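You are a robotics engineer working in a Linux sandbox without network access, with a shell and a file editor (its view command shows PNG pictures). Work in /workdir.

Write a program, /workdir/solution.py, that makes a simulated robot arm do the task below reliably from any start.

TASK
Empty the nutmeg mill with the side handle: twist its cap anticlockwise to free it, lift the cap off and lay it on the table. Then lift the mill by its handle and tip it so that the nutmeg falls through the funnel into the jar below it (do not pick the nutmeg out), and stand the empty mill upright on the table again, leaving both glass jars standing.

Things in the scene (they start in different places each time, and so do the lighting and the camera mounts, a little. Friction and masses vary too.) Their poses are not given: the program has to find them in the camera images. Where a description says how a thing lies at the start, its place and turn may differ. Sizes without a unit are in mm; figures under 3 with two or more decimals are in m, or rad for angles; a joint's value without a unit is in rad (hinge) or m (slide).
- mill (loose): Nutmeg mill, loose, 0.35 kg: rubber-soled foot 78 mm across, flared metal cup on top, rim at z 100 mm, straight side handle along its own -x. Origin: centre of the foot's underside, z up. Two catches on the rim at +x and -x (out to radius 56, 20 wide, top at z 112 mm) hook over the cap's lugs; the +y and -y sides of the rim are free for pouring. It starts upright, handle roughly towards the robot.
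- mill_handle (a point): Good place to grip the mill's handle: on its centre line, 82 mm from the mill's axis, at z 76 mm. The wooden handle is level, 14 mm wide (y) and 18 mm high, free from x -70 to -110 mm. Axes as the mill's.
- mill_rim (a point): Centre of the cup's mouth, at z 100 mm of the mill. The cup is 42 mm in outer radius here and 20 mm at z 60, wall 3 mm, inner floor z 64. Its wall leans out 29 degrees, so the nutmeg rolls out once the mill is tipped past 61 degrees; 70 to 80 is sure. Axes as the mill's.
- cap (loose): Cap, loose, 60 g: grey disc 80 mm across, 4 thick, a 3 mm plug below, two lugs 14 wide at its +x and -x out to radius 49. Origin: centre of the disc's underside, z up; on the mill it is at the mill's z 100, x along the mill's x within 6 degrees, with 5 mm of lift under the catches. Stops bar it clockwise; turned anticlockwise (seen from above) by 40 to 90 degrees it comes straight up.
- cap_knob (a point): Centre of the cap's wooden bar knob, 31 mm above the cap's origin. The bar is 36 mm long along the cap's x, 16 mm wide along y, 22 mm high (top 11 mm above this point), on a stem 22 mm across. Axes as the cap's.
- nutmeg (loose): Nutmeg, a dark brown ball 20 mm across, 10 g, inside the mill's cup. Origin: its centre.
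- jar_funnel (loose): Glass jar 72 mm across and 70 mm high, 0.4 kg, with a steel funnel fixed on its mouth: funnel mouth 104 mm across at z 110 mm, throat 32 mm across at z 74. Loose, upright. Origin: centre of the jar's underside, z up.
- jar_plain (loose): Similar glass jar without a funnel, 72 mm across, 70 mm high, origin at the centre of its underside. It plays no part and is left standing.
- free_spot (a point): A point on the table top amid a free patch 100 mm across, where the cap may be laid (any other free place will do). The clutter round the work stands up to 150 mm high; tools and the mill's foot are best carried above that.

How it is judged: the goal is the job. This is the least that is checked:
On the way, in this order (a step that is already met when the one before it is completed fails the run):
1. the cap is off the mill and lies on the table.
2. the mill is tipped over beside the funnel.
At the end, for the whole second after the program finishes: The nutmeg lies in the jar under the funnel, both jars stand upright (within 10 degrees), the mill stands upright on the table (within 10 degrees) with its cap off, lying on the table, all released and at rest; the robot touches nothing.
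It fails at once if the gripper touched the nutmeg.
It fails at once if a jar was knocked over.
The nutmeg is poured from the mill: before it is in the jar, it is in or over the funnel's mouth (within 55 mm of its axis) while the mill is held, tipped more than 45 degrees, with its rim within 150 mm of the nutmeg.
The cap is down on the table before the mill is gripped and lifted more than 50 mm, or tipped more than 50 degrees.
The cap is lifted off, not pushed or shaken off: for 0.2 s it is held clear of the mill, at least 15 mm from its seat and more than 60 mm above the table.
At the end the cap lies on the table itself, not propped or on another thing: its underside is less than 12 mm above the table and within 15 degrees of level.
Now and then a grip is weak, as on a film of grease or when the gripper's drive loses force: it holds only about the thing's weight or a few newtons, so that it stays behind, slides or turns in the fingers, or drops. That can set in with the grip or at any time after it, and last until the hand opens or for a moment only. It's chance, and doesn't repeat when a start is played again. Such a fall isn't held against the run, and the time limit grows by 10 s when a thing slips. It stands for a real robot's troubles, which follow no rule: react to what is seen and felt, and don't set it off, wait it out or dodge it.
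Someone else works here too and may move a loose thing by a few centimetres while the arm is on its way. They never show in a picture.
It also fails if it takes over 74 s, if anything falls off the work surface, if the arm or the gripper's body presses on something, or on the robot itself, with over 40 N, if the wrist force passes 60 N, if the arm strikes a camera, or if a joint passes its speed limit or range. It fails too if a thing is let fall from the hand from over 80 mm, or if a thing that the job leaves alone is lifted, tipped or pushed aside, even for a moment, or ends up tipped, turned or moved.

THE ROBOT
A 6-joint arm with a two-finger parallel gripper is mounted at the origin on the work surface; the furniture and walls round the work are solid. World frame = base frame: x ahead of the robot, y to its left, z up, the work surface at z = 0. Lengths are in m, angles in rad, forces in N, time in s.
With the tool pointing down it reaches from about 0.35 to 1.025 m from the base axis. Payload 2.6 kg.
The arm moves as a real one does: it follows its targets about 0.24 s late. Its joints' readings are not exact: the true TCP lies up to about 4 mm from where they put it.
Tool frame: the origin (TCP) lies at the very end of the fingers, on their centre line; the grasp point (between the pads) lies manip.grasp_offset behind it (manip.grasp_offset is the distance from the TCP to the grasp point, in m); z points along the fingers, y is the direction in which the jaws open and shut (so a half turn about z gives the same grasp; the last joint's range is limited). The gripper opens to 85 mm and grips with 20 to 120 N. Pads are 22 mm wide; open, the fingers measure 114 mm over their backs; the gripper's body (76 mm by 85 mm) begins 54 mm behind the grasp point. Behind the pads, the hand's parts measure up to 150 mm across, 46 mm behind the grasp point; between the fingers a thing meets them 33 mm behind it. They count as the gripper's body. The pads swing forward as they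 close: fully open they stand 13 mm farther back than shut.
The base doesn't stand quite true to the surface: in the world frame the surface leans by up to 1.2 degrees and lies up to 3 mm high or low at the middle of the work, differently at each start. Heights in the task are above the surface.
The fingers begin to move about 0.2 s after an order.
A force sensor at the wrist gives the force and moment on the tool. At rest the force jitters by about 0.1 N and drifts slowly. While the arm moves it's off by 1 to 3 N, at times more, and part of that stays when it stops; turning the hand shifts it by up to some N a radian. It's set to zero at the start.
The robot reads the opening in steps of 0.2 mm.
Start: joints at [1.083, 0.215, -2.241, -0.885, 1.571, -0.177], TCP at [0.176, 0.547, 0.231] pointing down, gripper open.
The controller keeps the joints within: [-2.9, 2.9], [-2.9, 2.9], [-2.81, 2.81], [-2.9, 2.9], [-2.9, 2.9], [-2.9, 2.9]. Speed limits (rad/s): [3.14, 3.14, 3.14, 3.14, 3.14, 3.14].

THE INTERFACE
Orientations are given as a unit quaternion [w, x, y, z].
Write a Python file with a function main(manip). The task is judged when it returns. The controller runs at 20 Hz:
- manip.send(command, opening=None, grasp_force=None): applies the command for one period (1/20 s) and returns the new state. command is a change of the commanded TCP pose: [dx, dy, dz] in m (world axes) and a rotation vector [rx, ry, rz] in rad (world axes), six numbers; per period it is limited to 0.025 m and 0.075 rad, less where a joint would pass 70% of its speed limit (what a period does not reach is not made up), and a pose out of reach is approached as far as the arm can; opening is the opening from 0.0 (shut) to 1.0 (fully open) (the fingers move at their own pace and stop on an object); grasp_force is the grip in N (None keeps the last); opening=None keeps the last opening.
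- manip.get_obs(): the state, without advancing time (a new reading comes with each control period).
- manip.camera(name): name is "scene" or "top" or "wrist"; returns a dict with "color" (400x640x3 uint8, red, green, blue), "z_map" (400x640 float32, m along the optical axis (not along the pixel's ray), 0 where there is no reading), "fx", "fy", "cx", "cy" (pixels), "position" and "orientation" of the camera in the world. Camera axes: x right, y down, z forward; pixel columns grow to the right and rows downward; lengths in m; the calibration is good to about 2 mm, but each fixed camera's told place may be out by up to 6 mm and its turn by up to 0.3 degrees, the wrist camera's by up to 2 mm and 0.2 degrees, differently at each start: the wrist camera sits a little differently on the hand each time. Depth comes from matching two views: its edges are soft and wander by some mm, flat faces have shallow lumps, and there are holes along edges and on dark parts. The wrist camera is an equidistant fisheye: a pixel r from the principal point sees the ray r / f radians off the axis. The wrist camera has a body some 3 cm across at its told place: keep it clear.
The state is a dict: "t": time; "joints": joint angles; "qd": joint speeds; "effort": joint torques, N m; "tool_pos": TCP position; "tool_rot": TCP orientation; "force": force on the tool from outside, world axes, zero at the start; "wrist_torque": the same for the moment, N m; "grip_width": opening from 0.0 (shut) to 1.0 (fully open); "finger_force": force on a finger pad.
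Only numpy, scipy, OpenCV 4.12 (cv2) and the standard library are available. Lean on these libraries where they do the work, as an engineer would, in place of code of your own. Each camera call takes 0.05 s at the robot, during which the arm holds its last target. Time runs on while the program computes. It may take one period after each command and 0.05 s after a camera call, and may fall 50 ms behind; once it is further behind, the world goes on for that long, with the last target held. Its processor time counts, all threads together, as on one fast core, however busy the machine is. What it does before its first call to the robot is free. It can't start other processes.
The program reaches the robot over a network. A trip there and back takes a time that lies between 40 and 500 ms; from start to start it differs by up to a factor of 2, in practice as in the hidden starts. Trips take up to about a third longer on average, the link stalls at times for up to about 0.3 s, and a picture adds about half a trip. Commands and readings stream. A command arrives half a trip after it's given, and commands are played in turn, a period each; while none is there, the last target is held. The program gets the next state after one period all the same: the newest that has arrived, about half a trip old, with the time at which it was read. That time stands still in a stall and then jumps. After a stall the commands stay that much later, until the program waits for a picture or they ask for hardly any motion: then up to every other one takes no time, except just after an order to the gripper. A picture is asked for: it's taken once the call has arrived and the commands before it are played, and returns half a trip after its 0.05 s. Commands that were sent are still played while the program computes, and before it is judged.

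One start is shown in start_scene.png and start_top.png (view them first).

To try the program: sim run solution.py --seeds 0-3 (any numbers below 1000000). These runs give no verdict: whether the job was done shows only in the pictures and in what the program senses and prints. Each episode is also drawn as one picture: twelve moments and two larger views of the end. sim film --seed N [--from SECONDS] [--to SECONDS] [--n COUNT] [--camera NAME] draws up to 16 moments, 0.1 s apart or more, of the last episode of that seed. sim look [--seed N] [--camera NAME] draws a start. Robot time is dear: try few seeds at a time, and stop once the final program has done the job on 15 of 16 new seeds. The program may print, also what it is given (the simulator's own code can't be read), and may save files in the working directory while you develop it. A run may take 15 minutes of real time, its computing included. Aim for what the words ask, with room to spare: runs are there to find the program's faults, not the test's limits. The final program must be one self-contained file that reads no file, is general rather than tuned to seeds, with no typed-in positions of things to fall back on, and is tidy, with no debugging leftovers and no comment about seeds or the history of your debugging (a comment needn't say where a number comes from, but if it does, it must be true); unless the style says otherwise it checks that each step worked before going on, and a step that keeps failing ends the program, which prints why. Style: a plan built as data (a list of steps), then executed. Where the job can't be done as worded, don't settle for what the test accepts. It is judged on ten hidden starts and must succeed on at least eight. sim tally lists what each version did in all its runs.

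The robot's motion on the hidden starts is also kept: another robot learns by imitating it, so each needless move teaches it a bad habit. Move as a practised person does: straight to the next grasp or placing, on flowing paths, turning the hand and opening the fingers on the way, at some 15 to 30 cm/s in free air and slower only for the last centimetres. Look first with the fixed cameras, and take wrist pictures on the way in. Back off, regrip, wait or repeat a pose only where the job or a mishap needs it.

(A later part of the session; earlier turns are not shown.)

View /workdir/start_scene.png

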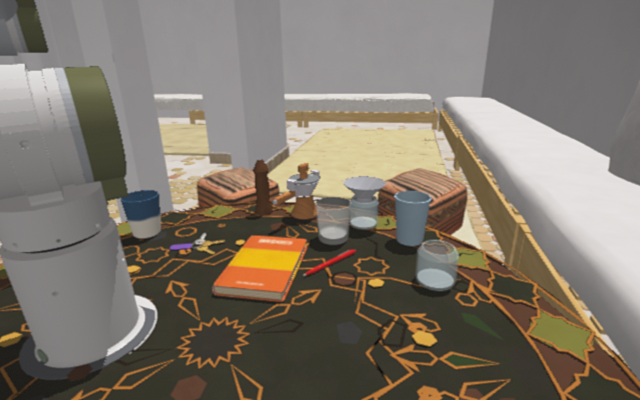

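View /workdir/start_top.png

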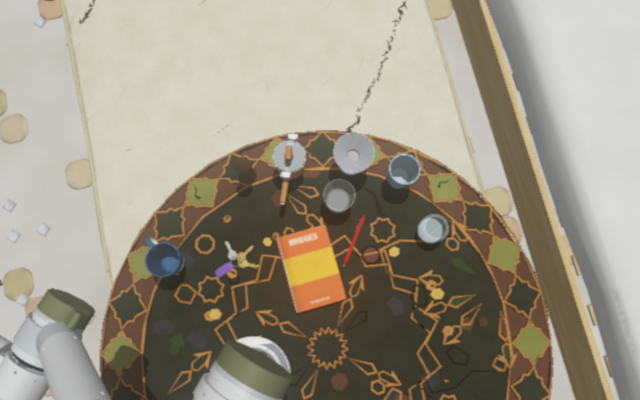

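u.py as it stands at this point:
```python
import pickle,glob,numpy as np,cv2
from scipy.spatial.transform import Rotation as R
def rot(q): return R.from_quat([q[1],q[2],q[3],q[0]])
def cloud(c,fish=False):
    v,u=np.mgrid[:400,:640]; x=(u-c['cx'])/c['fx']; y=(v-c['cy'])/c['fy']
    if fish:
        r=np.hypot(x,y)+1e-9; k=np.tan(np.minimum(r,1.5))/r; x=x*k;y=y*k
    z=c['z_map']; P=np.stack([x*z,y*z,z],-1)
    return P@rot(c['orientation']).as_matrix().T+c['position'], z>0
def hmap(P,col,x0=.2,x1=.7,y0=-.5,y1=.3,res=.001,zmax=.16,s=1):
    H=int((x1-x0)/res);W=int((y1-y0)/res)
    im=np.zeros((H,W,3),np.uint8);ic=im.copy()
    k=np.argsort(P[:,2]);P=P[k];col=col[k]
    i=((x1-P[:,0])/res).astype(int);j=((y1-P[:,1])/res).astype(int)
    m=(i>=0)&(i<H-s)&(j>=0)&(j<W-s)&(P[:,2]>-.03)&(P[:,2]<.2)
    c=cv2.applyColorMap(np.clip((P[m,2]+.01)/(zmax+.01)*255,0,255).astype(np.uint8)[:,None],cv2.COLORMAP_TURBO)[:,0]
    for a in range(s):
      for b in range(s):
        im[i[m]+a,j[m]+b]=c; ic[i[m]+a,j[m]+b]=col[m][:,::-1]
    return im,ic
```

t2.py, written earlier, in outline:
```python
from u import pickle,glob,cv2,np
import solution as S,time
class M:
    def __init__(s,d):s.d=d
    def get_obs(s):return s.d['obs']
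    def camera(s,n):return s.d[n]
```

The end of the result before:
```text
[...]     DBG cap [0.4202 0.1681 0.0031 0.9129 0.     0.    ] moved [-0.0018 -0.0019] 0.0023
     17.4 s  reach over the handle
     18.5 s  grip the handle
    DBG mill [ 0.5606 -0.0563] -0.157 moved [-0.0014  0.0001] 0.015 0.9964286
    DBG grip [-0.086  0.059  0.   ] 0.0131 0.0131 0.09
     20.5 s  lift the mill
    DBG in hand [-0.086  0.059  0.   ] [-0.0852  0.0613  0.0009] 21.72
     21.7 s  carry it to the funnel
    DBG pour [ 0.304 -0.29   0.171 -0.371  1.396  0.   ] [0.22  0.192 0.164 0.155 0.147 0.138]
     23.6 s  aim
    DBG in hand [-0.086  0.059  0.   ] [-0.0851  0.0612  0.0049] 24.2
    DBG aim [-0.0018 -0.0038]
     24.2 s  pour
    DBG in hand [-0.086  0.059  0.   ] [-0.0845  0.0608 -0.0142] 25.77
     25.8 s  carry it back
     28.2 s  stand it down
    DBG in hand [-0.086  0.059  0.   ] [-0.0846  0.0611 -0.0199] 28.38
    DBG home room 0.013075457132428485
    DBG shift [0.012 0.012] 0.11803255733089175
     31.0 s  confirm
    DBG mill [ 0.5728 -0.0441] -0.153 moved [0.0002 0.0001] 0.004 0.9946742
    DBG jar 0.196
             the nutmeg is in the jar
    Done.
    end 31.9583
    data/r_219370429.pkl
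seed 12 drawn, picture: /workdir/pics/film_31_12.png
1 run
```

```bash
cd /workdir; cat > sp.py <<'E'
from u import *
import sys
log,pics=pickle.load(open(sys.argv[1],'rb'))
O=[o for _,_,o in log];t=np.array([o['t'] for o in O]);k=np.r_[True,np.diff(t)>.02];t=t[k];P=np.array([o['tool_pos'] for o in O])[k];Rr=R.concatenate([rot(o['tool_rot']) for o in O])[k]
v=np.linalg.norm(P[2:]-P[:-2],axis=1)/(t[2:]-t[:-2]);w=(Rr[2:]*Rr[:-2].inv()).magnitude()/(t[2:]-t[:-2])
im=np.full((900,1600,3),255,np.uint8);X=lambda t:(t*62+20)
for n,c,o in pics:cv2.line(im,(int(X(o['t'])),0),(int(X(o['t'])),400),(200,200,200))
for y in(.1,.2,.3):cv2.line(im,(0,int(400-y*1000)),(1600,int(400-y*1000)),(220,220,220))
for s in range(26):cv2.putText(im,str(s),(int(X(s)),415),0,.4,(0,0,0))
cv2.polylines(im,[np.c_[X(t[1:-1]),400-v*1000].astype(np.int32)],False,(255,0,0),2);cv2.polylines(im,[np.c_[X(t[1:-1]),400-w*200].astype(np.int32)],False,(0,150,0),1)
cv2.polylines(im,[np.c_[1100-P[:,1]*1700,880-P[:,2]*1700].astype(np.int32)],False,(0,0,200),2)
cv2.imwrite('a.png',im)
E
python3 sp.py data/r_218839762.pkl
```

View /workdir/a.png

```bash
cd /workdir; sed -n '/^class Job/,$p' solution.py
```

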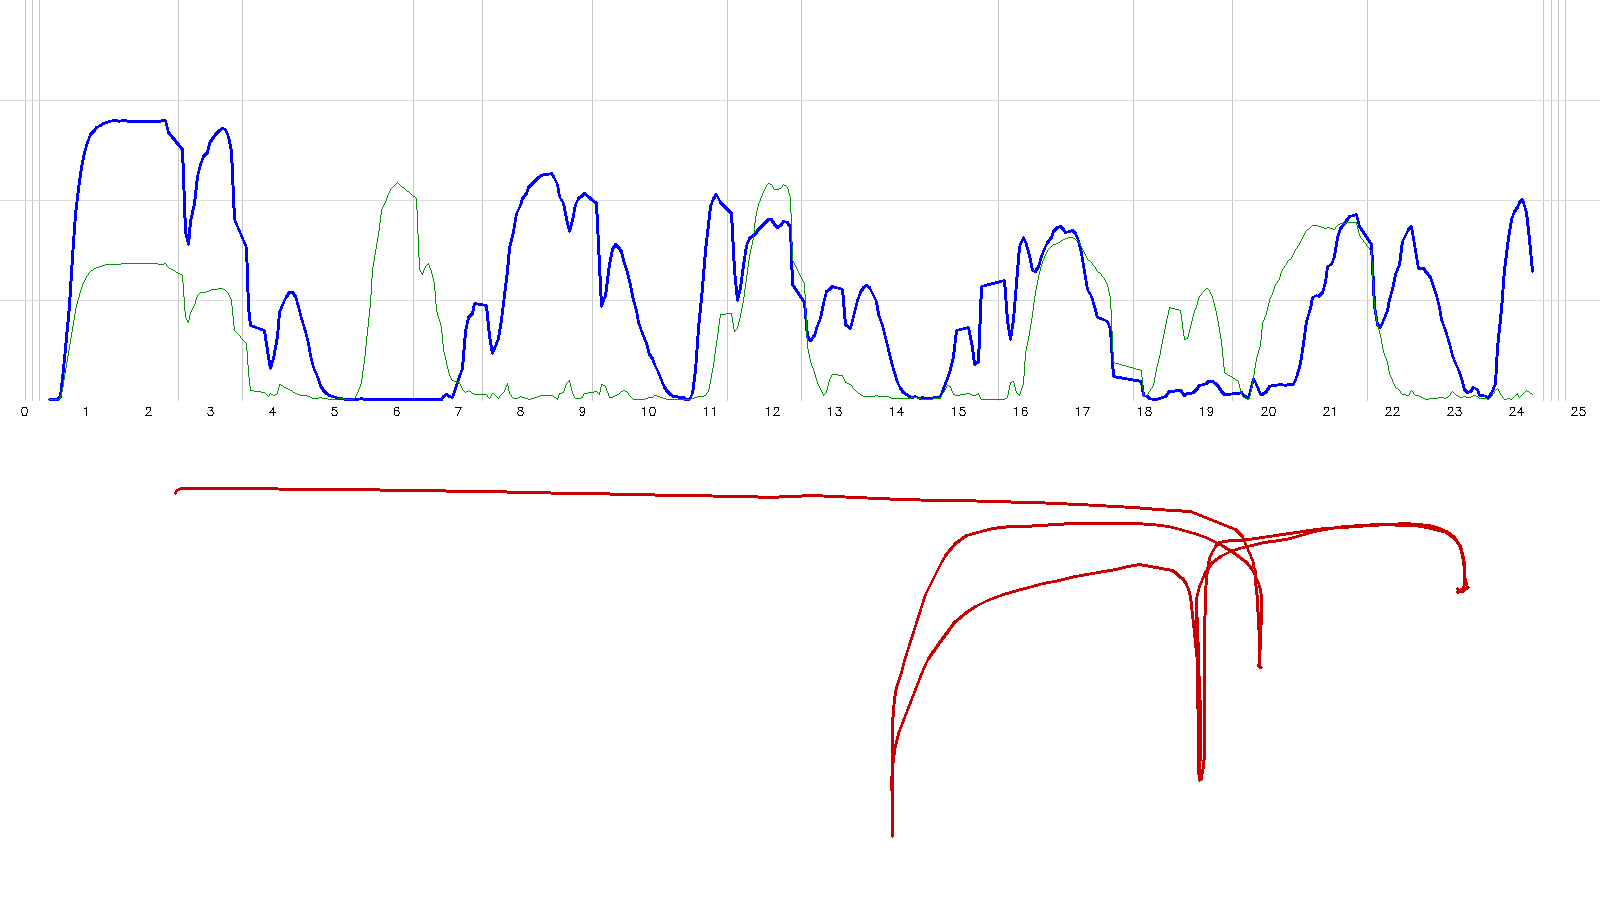

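```text
class Job:
    """The steps of the job, and what has been learnt about the scene so far."""

    def __init__(self, manip):
        self.arm = Arm(manip)
        self.camera_origin = self.camera_axes = None    # the wrist camera in the tool frame
        self.clutter = self.to_flat_things = None       # the latter from before the cap was on the table
        self.datum = None                               # height of the mill's foot over the table as seen
        self.mill_xy = self.mill_yaw = None             # where the mill stands, or last stood
        self.cap = self.cap_place = None                # the cap's pose; the tool's that lays it down
        self.funnel = self.empty_jar = None             # its axis; how the floor of its jar looked at first
        self.held = self.grip = None                    # held is None, on_cap or on_mill
        self.hand_pitch = self.empty_moment = None      # as they were when the handle was gripped
        self.tipping = None                             # the tool's poses at TIPS
        self.funnel_seen = self.poured = self.spilt = False

    # ------------------------------------------------------------------------ looking

    def survey(self):
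        arm = self.arm
        top, scene, wrist = View(arm, "top"), View(arm, "scene"), arm.manip.camera("wrist")
        to_tool = from_quat(arm.state["tool_rot"]).inv()
        self.camera_origin = to_tool.apply(wrist["position"] - arm.state["tool_pos"]).astype(np.float32)
        self.camera_axes = (to_tool * from_quat(wrist["orientation"])).as_matrix().astype(np.float32)
        points = top.standing(top.valid)
        self.mill_xy, score = match_rings(points - [0, 0, SEAT_Z], CAP_RINGS, points[:, :2].mean(0), 0.6)
        funnel, funnel_score = match_rings(points, FUNNEL_RINGS, points[:, :2].mean(0), 0.6)
        if min(score, funnel_score) < 0.55:
            raise StepFailed("the top camera does not show the mill and the funnel")
        self.funnel = fit_cone(points, FUNNEL, funnel)
        self.empty_jar = jar_floor(scene, self.funnel)
        bearing = np.arctan2(self.mill_xy[1], self.mill_xy[0])
        yaw = find_handle(points, self.mill_xy, 0.04, bearing, 66)
        self.mill_yaw = bearing if yaw is None else yaw
        self.cap = np.r_[self.mill_xy, SEAT_Z, self.mill_yaw, 0, 0]
        self.clutter = Clutter(top, scene)
        slope = (top.plane + scene.plane) / 2
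        arm.set_lean(Rotation.from_rotvec([slope[1], -slope[0], 0]))
        print("DBG survey", self.mill_xy, self.mill_yaw, score, self.funnel)

    def look(self):
        """Take a wrist picture, and bring the clutter and the funnel up to date from it."""
        view = View(self.arm, "wrist")
        tool = view.local @ self.camera_axes.T + self.camera_origin
        border = np.ones((7, 7), np.uint8)
        hand = view.valid & (abs(tool[..., 0]) < 0.024) & (abs(tool[..., 1]) < 0.085) & (tool[..., 2] < 0.003)
        clear = view.sharp & (cv2.dilate(hand.astype(np.uint8), border) == 0)
        all_points, near_hand = view.standing(clear, 0.0055), tool[clear].astype(float)
        if self.held:
            held = self.held(in_thing(self.grip, tool.reshape(-1, 3))).reshape(hand.shape)
            clear &= cv2.dilate(held.astype(np.uint8), border) == 0
        self.clutter.update(view, clear)
        funnel = find_funnel(view.standing(clear), self.funnel)
        self.funnel_seen = funnel is not None
        if self.funnel_seen:
            self.funnel = funnel
        return Sight(view, all_points, near_hand)

    def take_level(self, sight, xy):
        """Take the table's height at `xy` from this picture."""
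        self.arm.level = sight.view.table_z(xy) + self.datum

    # ------------------------------------------------------------------------ gripping

    def hover(self, pose, shape):
        """Travel to over `pose` and begin to come down, to where a picture shows what is under the hand."""
        pose = pose.copy()
        pose[2] = max(pose[2], self.clutter.safe_height(pose, shape, POUR_ROOM)[0])
        self.arm.move(self.clutter.route(self.arm.goal, raised(pose, 0.035), shape), FAST)
        self.arm.move([pose], NEAR)

    def take(self, pose, approach, force, width):
        """Come straight down from `approach` over something `width` wide, and shut the fingers on it."""
        arm = self.arm
        if np.linalg.norm((arm.goal - pose)[:2]) > 0.015:
            arm.move([np.r_[pose[:2], arm.goal[2], pose[3:]]], NEAR)
        arm.move([raised(pose, approach)], NEAR)
        if not arm.lower(pose, 0.012):
            raise StepFailed("the fingers met something on the way down")
        self.empty_moment = arm.nose_moment
        arm.close(force)
        self.make_firm(width)

    def make_firm(self, width):
        """Check the grip on something that still stands by itself; if it is weak, open a little and shut again."""
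        arm = self.arm
        for _ in range(ATTEMPTS):
            if abs(arm.gap - width) > 0.005:
                raise StepFailed(f"the fingers stand {1000 * arm.gap:.0f} mm apart, not {1000 * width:.0f}")
            if arm.gripping:
                return
            print("         the grip is weak: gripping again")
            arm.release((width + 0.014) / STROKE)
            arm.close(arm.force)
        raise StepFailed("the grip stays weak")

    def put_down(self, pose):
        """Lower what is held until it stands; fails if it meets something well short of that."""
        arm = self.arm
        if not arm.lower(pose, 0.014) and arm.pose[2] > pose[2] + 0.018:
            arm.move([raised(arm.goal, 0.02)], NEAR)
            raise StepFailed("something is in the way")

    def let_go(self, opening, rise):
        self.arm.release(opening)
        self.held = None
        self.arm.move([raised(self.arm.goal, rise)], CARRY)

    # ------------------------------------------------------------------------ the cap

    def cap_seated(self):
        return np.linalg.norm(self.cap[:3] - np.r_[self.mill_xy, SEAT_Z]) < 0.012 and not self.cap[4:].any()

    def cap_laid(self):
        return self.cap[2] < PLUG + 0.003 and not self.cap[4:].any() and self.to_flat_things[cells(self.cap)] > 0.04

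    def on_knob(self):
        """The tool's pose for gripping the cap where it lies."""
        return np.r_[place(self.cap, np.array([[0, 0, -CAP_GRIP[1]]]))[0, 0], self.cap[3:]]

    def locate_cap(self, sight, within, heights):
        """Update the cap's pose from a picture; False if it does not show."""
        cap = find_cap(sight.points, self.cap, within, np.add(heights, self.datum or 0))
        if cap is None:
            return False
        if self.datum is None:
            self.datum = cap[2] - SEAT_Z
        print("DBG cap", raised(cap, -self.datum).round(4), "moved", (cap - self.cap)[:2].round(4), round(self.datum, 4))
        self.cap = raised(cap, -self.datum)
        if abs(self.cap[2] - SEAT_Z) < 0.003 and not cap[4:].any():
            self.to_flat_things = distance_to(self.clutter.flat_things)
            yaw = find_catches(sight.points, cap[:2], self.mill_yaw)
            if yaw is not None:
                self.mill_xy, self.mill_yaw = cap[:2], yaw
            elif np.linalg.norm(cap[:2] - self.mill_xy) < 0.06:
                self.mill_xy = cap[:2]
        return True

    def reach_over_knob(self):
        arm, hand = self.arm, hand_shape(CAP_OPENING)
        arm.opening = CAP_OPENING
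        if np.linalg.norm((self.cap - arm.goal)[:2]) > 0.3:
            arm.move(self.clutter.route(arm.goal, raised(self.on_knob(), 0.09), hand)[1:-9], FAST)
            self.locate_cap(self.look(), 0.075, [self.cap[2]])
        self.hover(raised(self.on_knob(), 0.05), hand)

    def grip_knob(self):
        sight = self.look()
        if not self.locate_cap(sight, 0.075, [self.cap[2]]):
            raise StepFailed("the cap does not show under the hand")
        self.take_level(sight, self.cap[:2])
        self.take(self.on_knob(), 0.032, LIGHT_GRIP, KNOB_WIDTH)
        self.grip, self.held = CAP_GRIP, on_cap

    def watch_cap(self):
        if abs(self.arm.gap - KNOB_WIDTH) > 0.006:
            raise StepFailed("the knob slipped in the fingers")

    def twist_cap(self):
        arm = self.arm
        if not self.cap_seated():
            return
        # The twist ends by taking up the joints' friction, so that the cap then rises straight past the catches.
        taut = arm.goal[:3] + np.r_[LIFT_LEAD * self.mill_xy / np.linalg.norm(self.mill_xy), LIFT_LEAD / 2]
        for _ in range(2):
            self.cap[3] = self.mill_yaw + TWIST
            arm.move([np.r_[arm.goal[:3], self.cap[3] - 0.1, 0, 0], np.r_[taut, self.cap[3], 0, 0]],
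                     SLOW, watch=self.watch_cap)
            yaw = find_catches(self.look().points, self.mill_xy, self.mill_yaw)
            print("DBG catches", yaw, self.mill_yaw)
            self.mill_yaw = self.mill_yaw if yaw is None else yaw
            if abs(self.cap[3] - self.mill_yaw - TWIST) < np.radians(16):
                arm.arrive(0.015, self.watch_cap)
                self.make_firm(KNOB_WIDTH)
                return
        raise StepFailed("the mill turns with its cap")

    def choose_cap_place(self):
        """The nearest bare patch that the cap can be laid on without passing over much."""
        clutter = self.clutter
        bare = np.minimum(distance_to(clutter.flat_things | (clutter.heights > 0)), clutter.to_edge)
        tall = distance_to(clutter.heights > 0.04)
        unseen = cv2.blur(1 - clutter.inspected.astype(np.float32), (21, 21))
        free = np.nonzero((bare > 0.052) & (tall > 0.07) & (np.indices(GRID_SHAPE) % 2 == 0).all(0))
        spots = centres(*free)
        way = np.linspace(self.cap[:2], spots, 12)[4:]
        cost = (np.linalg.norm(spots - self.cap[:2], axis=1) + unseen[free]
                + 0.3 * np.exp(-(tall[cells(way)] / 0.04) ** 2).mean(0)
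                + 8 * np.maximum(0.068 - bare[free], 0) + 4 * np.maximum(0.095 - tall[free], 0))
        poses = np.c_[spots, np.tile([PLUG + CAP_GRIP[1], self.arm.goal[3], 0, 0], (len(spots), 1))]
        for batch in np.array_split(poses[np.argsort(cost)], len(poses) // 100 + 1) if len(poses) else ():
            roomy = clutter.safe_height(batch, hand_shape(HANDLE_OPENING), POUR_ROOM) < batch[:, 2]
            joints, reachable = inverse_kinematics(raised(batch, 0.06))
            good = batch[roomy & reachable & (joints[:, 2] > -FOLDED)]
            if len(good):
                return good[0]
        raise Hopeless("there is no free patch for the cap")

    def lift_cap(self):
        arm, start = self.arm, self.arm.goal
        on_the_mill = np.linalg.norm(self.cap[:2] - self.mill_xy) < 0.03

        def watch():
            if not arm.gripping:
                raise StepFailed("the knob slipped in the fingers")
        try:
            arm.move([raised(start, 0.016)], SLOW, watch=watch)
            self.clutter.remove(on_cap, self.cap[:2], self.cap[2] + 0.04 * on_the_mill, 0)
            arm.move([raised(start, 0.055)], NEAR, watch=watch)
            if on_the_mill:
                arm.wait(1.0, watch, until=lambda: arm.pose[2] > start[2] + 0.013)
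                if find_catches(self.look().points, self.mill_xy, self.mill_yaw) is None:
                    raise StepFailed("the mill came up with the cap")
        except StepFailed:
            # Stop the rise; what still hangs in the fingers is put back rather than dropped.
            arm.halt()
            arm.wait(0.5)
            if arm.gap > KNOB_WIDTH / 2:
                hanging = fit_disc(in_thing(CAP_GRIP, self.look().near_hand), np.array([0, 0, -0.004]))
                sunk = 0 if hanging is None else max(DISC_TOP - hanging[0], 0)
                arm.lower(raised(start, sunk), 0.03)
            raise
        self.cap_place = self.choose_cap_place()

    def carry_cap(self):
        arm, shape = self.arm, np.vstack([hand_shape(0.2), in_tool(CAP_GRIP, CAP_SHAPE)])
        route = self.clutter.route(arm.goal, raised(self.cap_place, 0.08), shape)
        arm.move([*route, raised(self.cap_place, 0.05)], CARRY, watch=self.watch_cap)

    def lay_cap(self):
        arm, sight = self.arm, self.look()
        top = fit_disc(in_thing(CAP_GRIP, sight.near_hand), np.array([0, 0, DISC_TOP - 0.004]))
        if top is None:
            raise StepFailed("the cap is not in the hand")
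        self.take_level(sight, self.cap_place[:2])
        if distance_to(self.clutter.heights > 0.02)[cells(self.cap_place)] < 0.055:
            self.cap_place = self.choose_cap_place()
            self.carry_cap()
        pose = raised(self.cap_place, DISC_TOP - top[0])
        print("DBG cap in hand", top)
        if top[1][2] < np.cos(np.radians(4)):
            pose[5] = -np.arctan2(top[1][0], top[1][2])
        self.cap = np.r_[pose[:2], PLUG, pose[3], 0, 0]
        self.put_down(pose)
        self.let_go(HANDLE_OPENING, 0.06)
        onward = arm.goal + 0.25 * (self.over_handle() - arm.goal)
        onward[2] = 0.17
        arm.move(self.clutter.route(arm.goal, onward, hand_shape(HANDLE_OPENING)), CARRY)
        arm.wait(1.0, until=lambda: arm.pose[2] > 0.07)
        if not (self.locate_cap(self.look(), 0.03, [PLUG]) and self.cap_laid()):
            raise StepFailed("the cap does not lie flat on the table")

    def search(self, found, about):
        """Look from where the hand is, then from higher up round `about`, until `found` says yes."""
        arm, bearing = self.arm, np.arctan2(about[1], about[0])
        for xy in (None, about, 0.42 * about / np.linalg.norm(about)):
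            if xy is not None:
                arm.move([np.r_[xy, 0.32, bearing, 0, 0]], FAST)
            arm.arrive(0.015)
            if found(self.look()):
                return True
        return False

    def recover_cap(self):
        """Let go, find where the cap has got to, and say how to go on."""
        last = self.arm.pose
        self.let_go(CAP_OPENING, max(0.22 - last[2], 0))
        heights = np.arange(PLUG, 0.125, 0.012)
        if not self.search(lambda sight: self.locate_cap(sight, 0.3, heights), (last[:2] + self.cap[:2]) / 2):
            raise Hopeless("the cap is nowhere to be seen with its knob up")
        return "reach over the handle" if self.cap_laid() else "reach over the knob"

    # ------------------------------------------------------------------------ the mill

    def choose_grip(self):
        """The grip on the handle that keeps the hand clear of the mill's neighbours."""
        grips = np.array([pivoted([x, z, 0], pitch) for x, z, pitch in HANDLE_GRIPS])
        hand, turn = hand_shape(HANDLE_OPENING), Rotation.from_euler("z", -self.mill_yaw)
        poses = np.array([holding(grip, self.mill_xy, 0, self.mill_yaw) for grip in grips])
        room = self.clutter.clearance(poses, hand, lambda tops: on_mill(turn.apply(tops - np.r_[self.mill_xy, 0])))
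        to_cup = np.array([cKDTree(in_tool(grip, CUP_SHAPE)).query(hand)[0].min() for grip in grips])
< truncated lines 282-288 >
...e; False if it does not show standing."""
        xy, score = match_rings(sight.points, CUP_RINGS, self.mill_xy, within)
        if score < 0.6:
            return False
        xy = fit_cone(sight.points, CUP, xy)
        rough_yaw = find_catches(sight.points, xy, self.mill_yaw)
        if rough_yaw is None:
            return False
        yaw = find_handle(sight.points, xy, HANDLE_Z, rough_yaw, 10)
        yaw = rough_yaw if yaw is None else yaw
        print("DBG mill", xy.round(4), round(yaw, 3), "moved", (xy - self.mill_xy).round(4), round(yaw - self.mill_yaw, 3), score)
        self.mill_xy, self.mill_yaw = xy, yaw
        return True

    def over_handle(self):
        return holding([HANDLE_GRIPS[0, 0], 0.16, 0], self.mill_xy, 0, self.mill_yaw)

    def reach_over_handle(self):
        self.arm.opening = HANDLE_OPENING
        self.hover(self.over_handle(), hand_shape(HANDLE_OPENING))

    def grip_handle(self):
        sight = self.look()
        if not self.locate_mill(sight):
            raise StepFailed("the open mill does not show under the hand")
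        self.take_level(sight, self.mill_xy)
        grip = self.choose_grip()
        self.take(holding(grip, self.mill_xy, 0, self.mill_yaw), 0.06, FIRM_GRIP, HANDLE_WIDTH)
        self.grip, self.held, self.hand_pitch = grip, on_mill, grip[2]
        self.clutter.remove(on_mill, self.mill_xy, 0, self.mill_yaw)

    def carried_shape(self):
        return np.vstack([hand_shape(0.17), in_tool(self.grip, MILL_SHAPE)])

    def swing(self):
        """How far the mill has turned nose down in the fingers."""
        return self.hand_pitch - self.grip[2]

    def inspect_mill(self):
        """Measure how the mill sits in the hand; returns the picture, with `near_hand` in the mill's frame."""
        sight = self.look()
        grip = find_mill_in_hand(sight.near_hand, self.grip) if self.arm.gap > HANDLE_WIDTH / 2 else None
        print("DBG in hand", self.grip.round(4), None if grip is None else grip.round(4), round(self.arm.state["t"], 2))
        if grip is None:
            raise StepFailed("the mill is not in the hand as it should be")
        if (abs(grip - self.grip) > [0.004, 0.004, np.radians(2.5)]).any():
            self.grip = grip
        return sight._replace(near_hand=in_thing(grip, sight.near_hand))

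    def check_mill(self):
        """Fail unless the mill is still held firmly and level; returns whether the nutmeg is in it."""
        arm = self.arm
        try:
            sight = self.inspect_mill()
            if abs(self.swing()) > MOST_SWING:
                raise StepFailed("the mill has turned in the fingers")
            if not arm.gripping:
                raise StepFailed("the grip on the handle has given way")
        except StepFailed:
            arm.halt()
            raise
        return nutmeg_in_cup(sight.near_hand)

    def mill_watch(self):
        """A watch that looks at the mill when the gap, the pad force or the moment of its weight is amiss."""
        arm, moments = self.arm, deque(maxlen=5)

        def watch():
            pose = arm.pose
            if pose[2] > self.grip[1] + 0.004 and abs(pose[4]) < np.radians(30):
                hanging = self.empty_moment - MILL_WEIGHT * SENSOR_TO_PADS * np.sin(pose[5])
                moments.append(arm.nose_moment / np.cos(pose[4]) - hanging)
            limp = len(moments) == moments.maxlen and np.mean(moments) < 0.08
            if limp or arm.gap < HANDLE_WIDTH / 2 or not arm.gripping:
                print("DBG alarm", np.round(moments, 2), arm.gap, arm.state["finger_force"])
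                moments.clear()
                self.check_mill()
        return watch

    def lift_mill(self):
        arm, watch = self.arm, self.mill_watch()
        start = arm.goal
        arm.move([raised(start, 0.01)], SLOW, watch=watch)
        arm.move([raised(start, 0.045)], 0.08, watch=watch)
        arm.move([raised(start, FOOT_HEIGHT - 0.015)], CARRY, watch=watch)
        self.spilt = not self.check_mill()
        if self.spilt:
            raise StepFailed("the nutmeg is not in the mill")

    def tipping_poses(self, yaw, side, shape):
        """Poses at TIPS with the lip as low over the funnel as there is room for, and the lip's heights."""
        poses = self.lip_at_funnel(yaw, side * TIPS)
        points = place(poses, shape)
        by_funnel = np.linalg.norm(points[..., :2] - self.funnel, axis=2) < FUNNEL_BERTH
        heights = np.maximum(self.clutter.safe_height(poses, shape, POUR_ROOM) - poses[:, 2],
                             np.where(by_funnel, FUNNEL.high + POUR_ROOM - points[..., 2], 0).max(1))
        heights[0] = max(heights[0], FOOT_HEIGHT - points[0, :, 2].min())
        z = np.maximum.accumulate((poses[:, 2] + heights)[::-1])[::-1]
        z[READY:] = z[READY]
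        z[:READY + 1] = arch(z[:READY + 1])
        heights = z - poses[:, 2]
        poses[:, 2] = z
        return poses, heights

    def plan_tipping(self, ways, first=0):
        """The tipping poses for the (yaw, side) among `ways` that pours lowest with least travel."""
        shape, options = self.carried_shape(), []
        for yaw, side in ways:
            poses, heights = self.tipping_poses(yaw, side, shape)
            joints, reachable = inverse_kinematics(np.vstack([self.arm.goal, poses[first:]]))
            if reachable[1:].all():
                options.append((12 * heights[-2] + 0.3 * abs(np.diff(joints, axis=0)).max(1).sum(), poses, heights))
        if not options:
            raise StepFailed("the arm cannot tip the mill over the funnel")
        best = min(options, key=lambda option: option[0])
        print("DBG pour", best[1][-1].round(3), best[2].round(3))
        return best[1]

    def lip_at_funnel(self, yaw, rolls):
        """The tool's poses that put the lip of the tipped mill at z = 0, a throw short of the funnel's axis."""
        side = np.sign(rolls[0])
        aim = self.funnel - THROW * side * np.array([np.sin(yaw), -np.cos(yaw)])
        lips = Rotation.from_euler("ZX", [[yaw, roll] for roll in rolls]).apply([0, -side * LIP_RADIUS, CUP.high])
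        return np.array([holding(self.grip, aim - lip[:2], -lip[2], yaw, roll) for lip, roll in zip(lips, rolls)])

    def carry_to_funnel(self):
        arm, watch = self.arm, self.mill_watch()
        bearing = np.arctan2(self.funnel[1], self.funnel[0])
        self.tipping = self.plan_tipping([(bearing + side * turn, side)
                                          for side, turn in product((1, -1), np.radians(np.arange(-10, 111, 12)))])
        start = holding(self.grip, self.mill_xy, FOOT_HEIGHT, self.mill_yaw)
        arm.move(self.clutter.route(start, self.tipping[0], self.carried_shape()), CARRY, turn_rate=0.8, watch=watch)
        arm.move(self.tipping[1:READY + 1], NEAR, turn_rate=0.6, watch=watch)

    def aim(self):
        """Look at the funnel from where the pour begins, and follow it if it is not where it was."""
        arm = self.arm
        for _ in range(ATTEMPTS):
            arm.arrive(0.012)
            aimed_at, (yaw, roll) = self.funnel, arm.goal[3:5]
            self.check_mill()
            if not self.funnel_seen:
                scene = View(arm, "scene")
                xy, score = match_rings(scene.standing(scene.sharp), FUNNEL_RINGS, aimed_at, 0.12)
                if score > 0.4 and np.linalg.norm(xy - aimed_at) > 0.02:
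                    self.funnel = xy
            shift = self.funnel - aimed_at
            print("DBG aim", shift.round(4))
            if np.linalg.norm(shift) < 0.008:
                self.tipping[:, :2] += shift
                return
            self.tipping = self.plan_tipping([(yaw + turn, np.sign(roll)) for turn in (0, -0.2, 0.2, -0.4, 0.4)], READY)
            way = self.clutter.route(arm.goal, self.tipping[READY], self.carried_shape(), POUR_ROOM)
            arm.move([*way, self.tipping[READY]], 0.08, turn_rate=0.5)
        raise StepFailed("the funnel does not stay in one place")

    def pour(self):
        arm = self.arm
        arm.move(self.tipping[READY + 1:], NEAR, turn_rate=0.6)
        for _ in range(3):
            arm.wait(0.6)
            if not nutmeg_in_cup(self.inspect_mill().near_hand):
                self.poured = True
                return
            steeper = self.lip_at_funnel(arm.goal[3], [arm.goal[4] + np.sign(arm.goal[4]) * np.radians(6)])[0]
            steeper[2] = max(arm.goal[2], self.clutter.safe_height(steeper, self.carried_shape(), POUR_ROOM)[0])
            arm.move([steeper], NEAR, turn_rate=0.6)
        raise StepFailed("the nutmeg stays in the mill")

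    def upright(self, xy):
        """The tool's pose with the mill standing at `xy`, turned back in the fingers if it has swung far."""
        grip = self.grip if abs(self.swing()) < MOST_SWING else pivoted(self.grip, self.hand_pitch)
        return holding(grip, xy, 0, self.mill_yaw), grip

    def choose_mill_place(self):
        """Where the mill stood, or close by if there is no longer room there."""
        clutter, (home, grip) = self.clutter, self.upright(self.mill_xy)
        shape = np.vstack([hand_shape(HANDLE_OPENING), in_tool(grip, MILL_SHAPE)])
        room = clutter.clearance(home, shape)[0]
        print("DBG home room", room)
        if room > 0.010:
            return self.mill_xy
        shifts = np.array(list(product(np.arange(-4, 5) * 0.012, repeat=2)))
        poses, spots = home + np.pad(shifts, ((0, 0), (0, 4))), self.mill_xy + shifts
        footing = np.minimum(np.minimum(clutter.to_edge, distance_to(clutter.flat_things))[cells(spots)],
                             np.linalg.norm(spots - self.cap[:2], axis=1) - 0.05)
        cost = (np.linalg.norm(shifts, axis=1) + 10 * np.maximum(0.014 - clutter.clearance(poses, shape), 0)
                + 5 * np.maximum(FOOT_RADIUS + 0.006 - footing, 0) * shifts.any(1) + ~inverse_kinematics(poses)[1])
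        print("DBG shift", shifts[cost.argmin()], cost.min())
        return spots[cost.argmin()]

    def carry_back(self):
        arm, watch = self.arm, self.mill_watch()
        if abs(self.swing()) > MOST_SWING:
            raise StepFailed("the mill has turned in the fingers")
        arm.move(self.tipping[-2::-1], CARRY, turn_rate=0.9, watch=watch)
        over = raised(self.upright(self.mill_xy)[0], FOOT_HEIGHT)
        arm.move(self.clutter.route(arm.goal, over, self.carried_shape()), CARRY, turn_rate=0.9, watch=watch)
        arm.move([raised(over, -0.02)], NEAR, watch=watch)

    def stand_mill(self):
        arm = self.arm
        self.take_level(self.inspect_mill(), self.mill_xy)
        self.mill_xy = self.choose_mill_place()
        down, grip = self.upright(self.mill_xy)
        if abs(self.swing()) < MOST_SWING:
            arm.move([raised(down, min(arm.goal[2] - down[2], 0.1))], NEAR)
            arm.move([raised(down, min(arm.goal[2] - down[2], 0.05))], CARRY)
            self.put_down(down)
        else:
            # The low edge of the foot goes on the table, and the mill is rocked upright about it.
            edge = np.array([np.sign(self.swing()) * FOOT_RADIUS, 0, 0])
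            pivot = place(down, in_tool(grip, edge)[None])[0, 0]
            rocking = [np.r_[pivot - attitude(down).apply(in_tool(pivoted(self.grip, pitch), edge)), down[3:]]
                       for pitch in np.linspace(self.grip[2], grip[2], 10)]
            arm.move([np.r_[rocking[0][:2], max(arm.goal[2], rocking[0][2]), down[3:]]], NEAR)
            arm.lower(rocking[0], 0.02)
            arm.force = LIGHT_GRIP
            arm.move(rocking, 0.07)
            arm.arrive(0.004)
        self.let_go(HANDLE_OPENING, 0.11)

    def confirm(self):
        arm = self.arm
        arm.arrive(0.02)
        if not self.search(self.locate_mill, self.mill_xy):
            raise Hopeless("the mill does not stand upright")
        seen = nutmeg_in_jar(self.empty_jar, jar_floor(View(arm, "scene"), self.funnel))
        print("         the nutmeg is in the jar" if seen else "         the nutmeg cannot be made out in the jar")

    def recover_mill(self):
        """Stand the mill down if it is still in the hand, find it again, and say how to go on."""
        arm = self.arm
        try:
            if self.held:
                if np.linalg.norm((arm.goal - self.upright(self.mill_xy)[0])[:2]) > 0.02:
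                    over = raised(self.upright(self.mill_xy)[0], FOOT_HEIGHT + 0.05)
                    route = self.clutter.route(raised(arm.goal, 0.05), over, self.carried_shape())
                    arm.move(route, CARRY, turn_rate=0.7)
                arm.arrive(0.004)
                self.stand_mill()
        except StepFailed as failure:
            print(f"         {failure}")
        self.let_go(HANDLE_OPENING, max(0.2 - arm.goal[2], 0))
        if not self.search(lambda sight: self.locate_mill(sight, 0.3), (arm.goal[:2] + self.mill_xy) / 2):
            raise Hopeless("the mill does not stand anywhere in sight")
        if self.spilt:
            raise Hopeless("the nutmeg has been spilt, and may not be picked up")
        return "confirm" if self.poured else "reach over the handle"


# Each step: its name, what it does, and what puts things right if it fails (None: just try again).
Step = namedtuple("Step", "name run recover")
PLAN = [
    Step("survey", Job.survey, None),
    Step("reach over the knob", Job.reach_over_knob, Job.recover_cap),
    Step("grip the knob", Job.grip_knob, Job.recover_cap),
    Step("twist the cap", Job.twist_cap, Job.recover_cap),
    Step("lift the cap", Job.lift_cap, Job.recover_cap),
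    Step("carry the cap", Job.carry_cap, Job.recover_cap),
    Step("lay the cap down", Job.lay_cap, Job.recover_cap),
    Step("reach over the handle", Job.reach_over_handle, Job.recover_mill),
    Step("grip the handle", Job.grip_handle, Job.recover_mill),
    Step("lift the mill", Job.lift_mill, Job.recover_mill),
    Step("carry it to the funnel", Job.carry_to_funnel, Job.recover_mill),
    Step("aim", Job.aim, Job.recover_mill),
    Step("pour", Job.pour, Job.recover_mill),
    Step("carry it back", Job.carry_back, Job.recover_mill),
    Step("stand it down", Job.stand_mill, Job.recover_mill),
    Step("confirm", Job.confirm, None),
]


def main(manip):
    job, names = Job(manip), [step.name for step in PLAN]
    failures, index = dict.fromkeys(names, 0), 0
    try:
        while index < len(PLAN):
            step = PLAN[index]
            print(f"{job.arm.state['t']:5.1f} s  {step.name}")
            try:
                step.run(job)
                index += 1
            except StepFailed as failure:
                print(f"         failed: {failure}")
                failures[step.name] += 1
                if step.recover:
                    index = names.index(step.recover(job))
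                if failures[step.name] == ATTEMPTS:
                    raise Hopeless(f"'{step.name}' keeps failing: {failure}") from failure
        print("Done.")
    except Hopeless as reason:
        print(f"Stopped: {reason}.")
```

```bash
cd /workdir; cat > t8.py <<'E'
from t2 import *
log,pics=pickle.load(open('data/ex.pkl','rb'));d={'obs':pics[0][3]};a=S.Arm(M(d));im=np.zeros((600,1600,3),np.uint8)
for tag,n,c,o in pics:
    if n!='wrist':continue
    d['wrist']=c;v=S.View(a,'wrist');P=v.standing(v.sharp,.004)
    L=S.Rotation.from_euler('z',.315).apply(P-[.5605,-.110,.0028]);r=np.hypot(L[:,0],L[:,1])
    for p,rr in zip(L,r):
        if rr<.06 and abs(p[1])>.016: cv2.circle(im,(int(1200+rr*4000),int(590-p[2]*4000)),1,(255,255,255))
        if abs(p[1])<.013 and abs(p[0])<.125: cv2.circle(im,(int(600+p[0]*4000),int(590-p[2]*4000)),1,(0,255,255))
for z in range(0,141,20):cv2.line(im,(0,590-z*4),(1600,590-z*4),(80,80,80))
for x in range(0,1600,40):cv2.line(im,(x,0),(x,600),(50,50,50))
cv2.imwrite('a.png',im)
E
python3 t8.py
```

View /workdir/a.png

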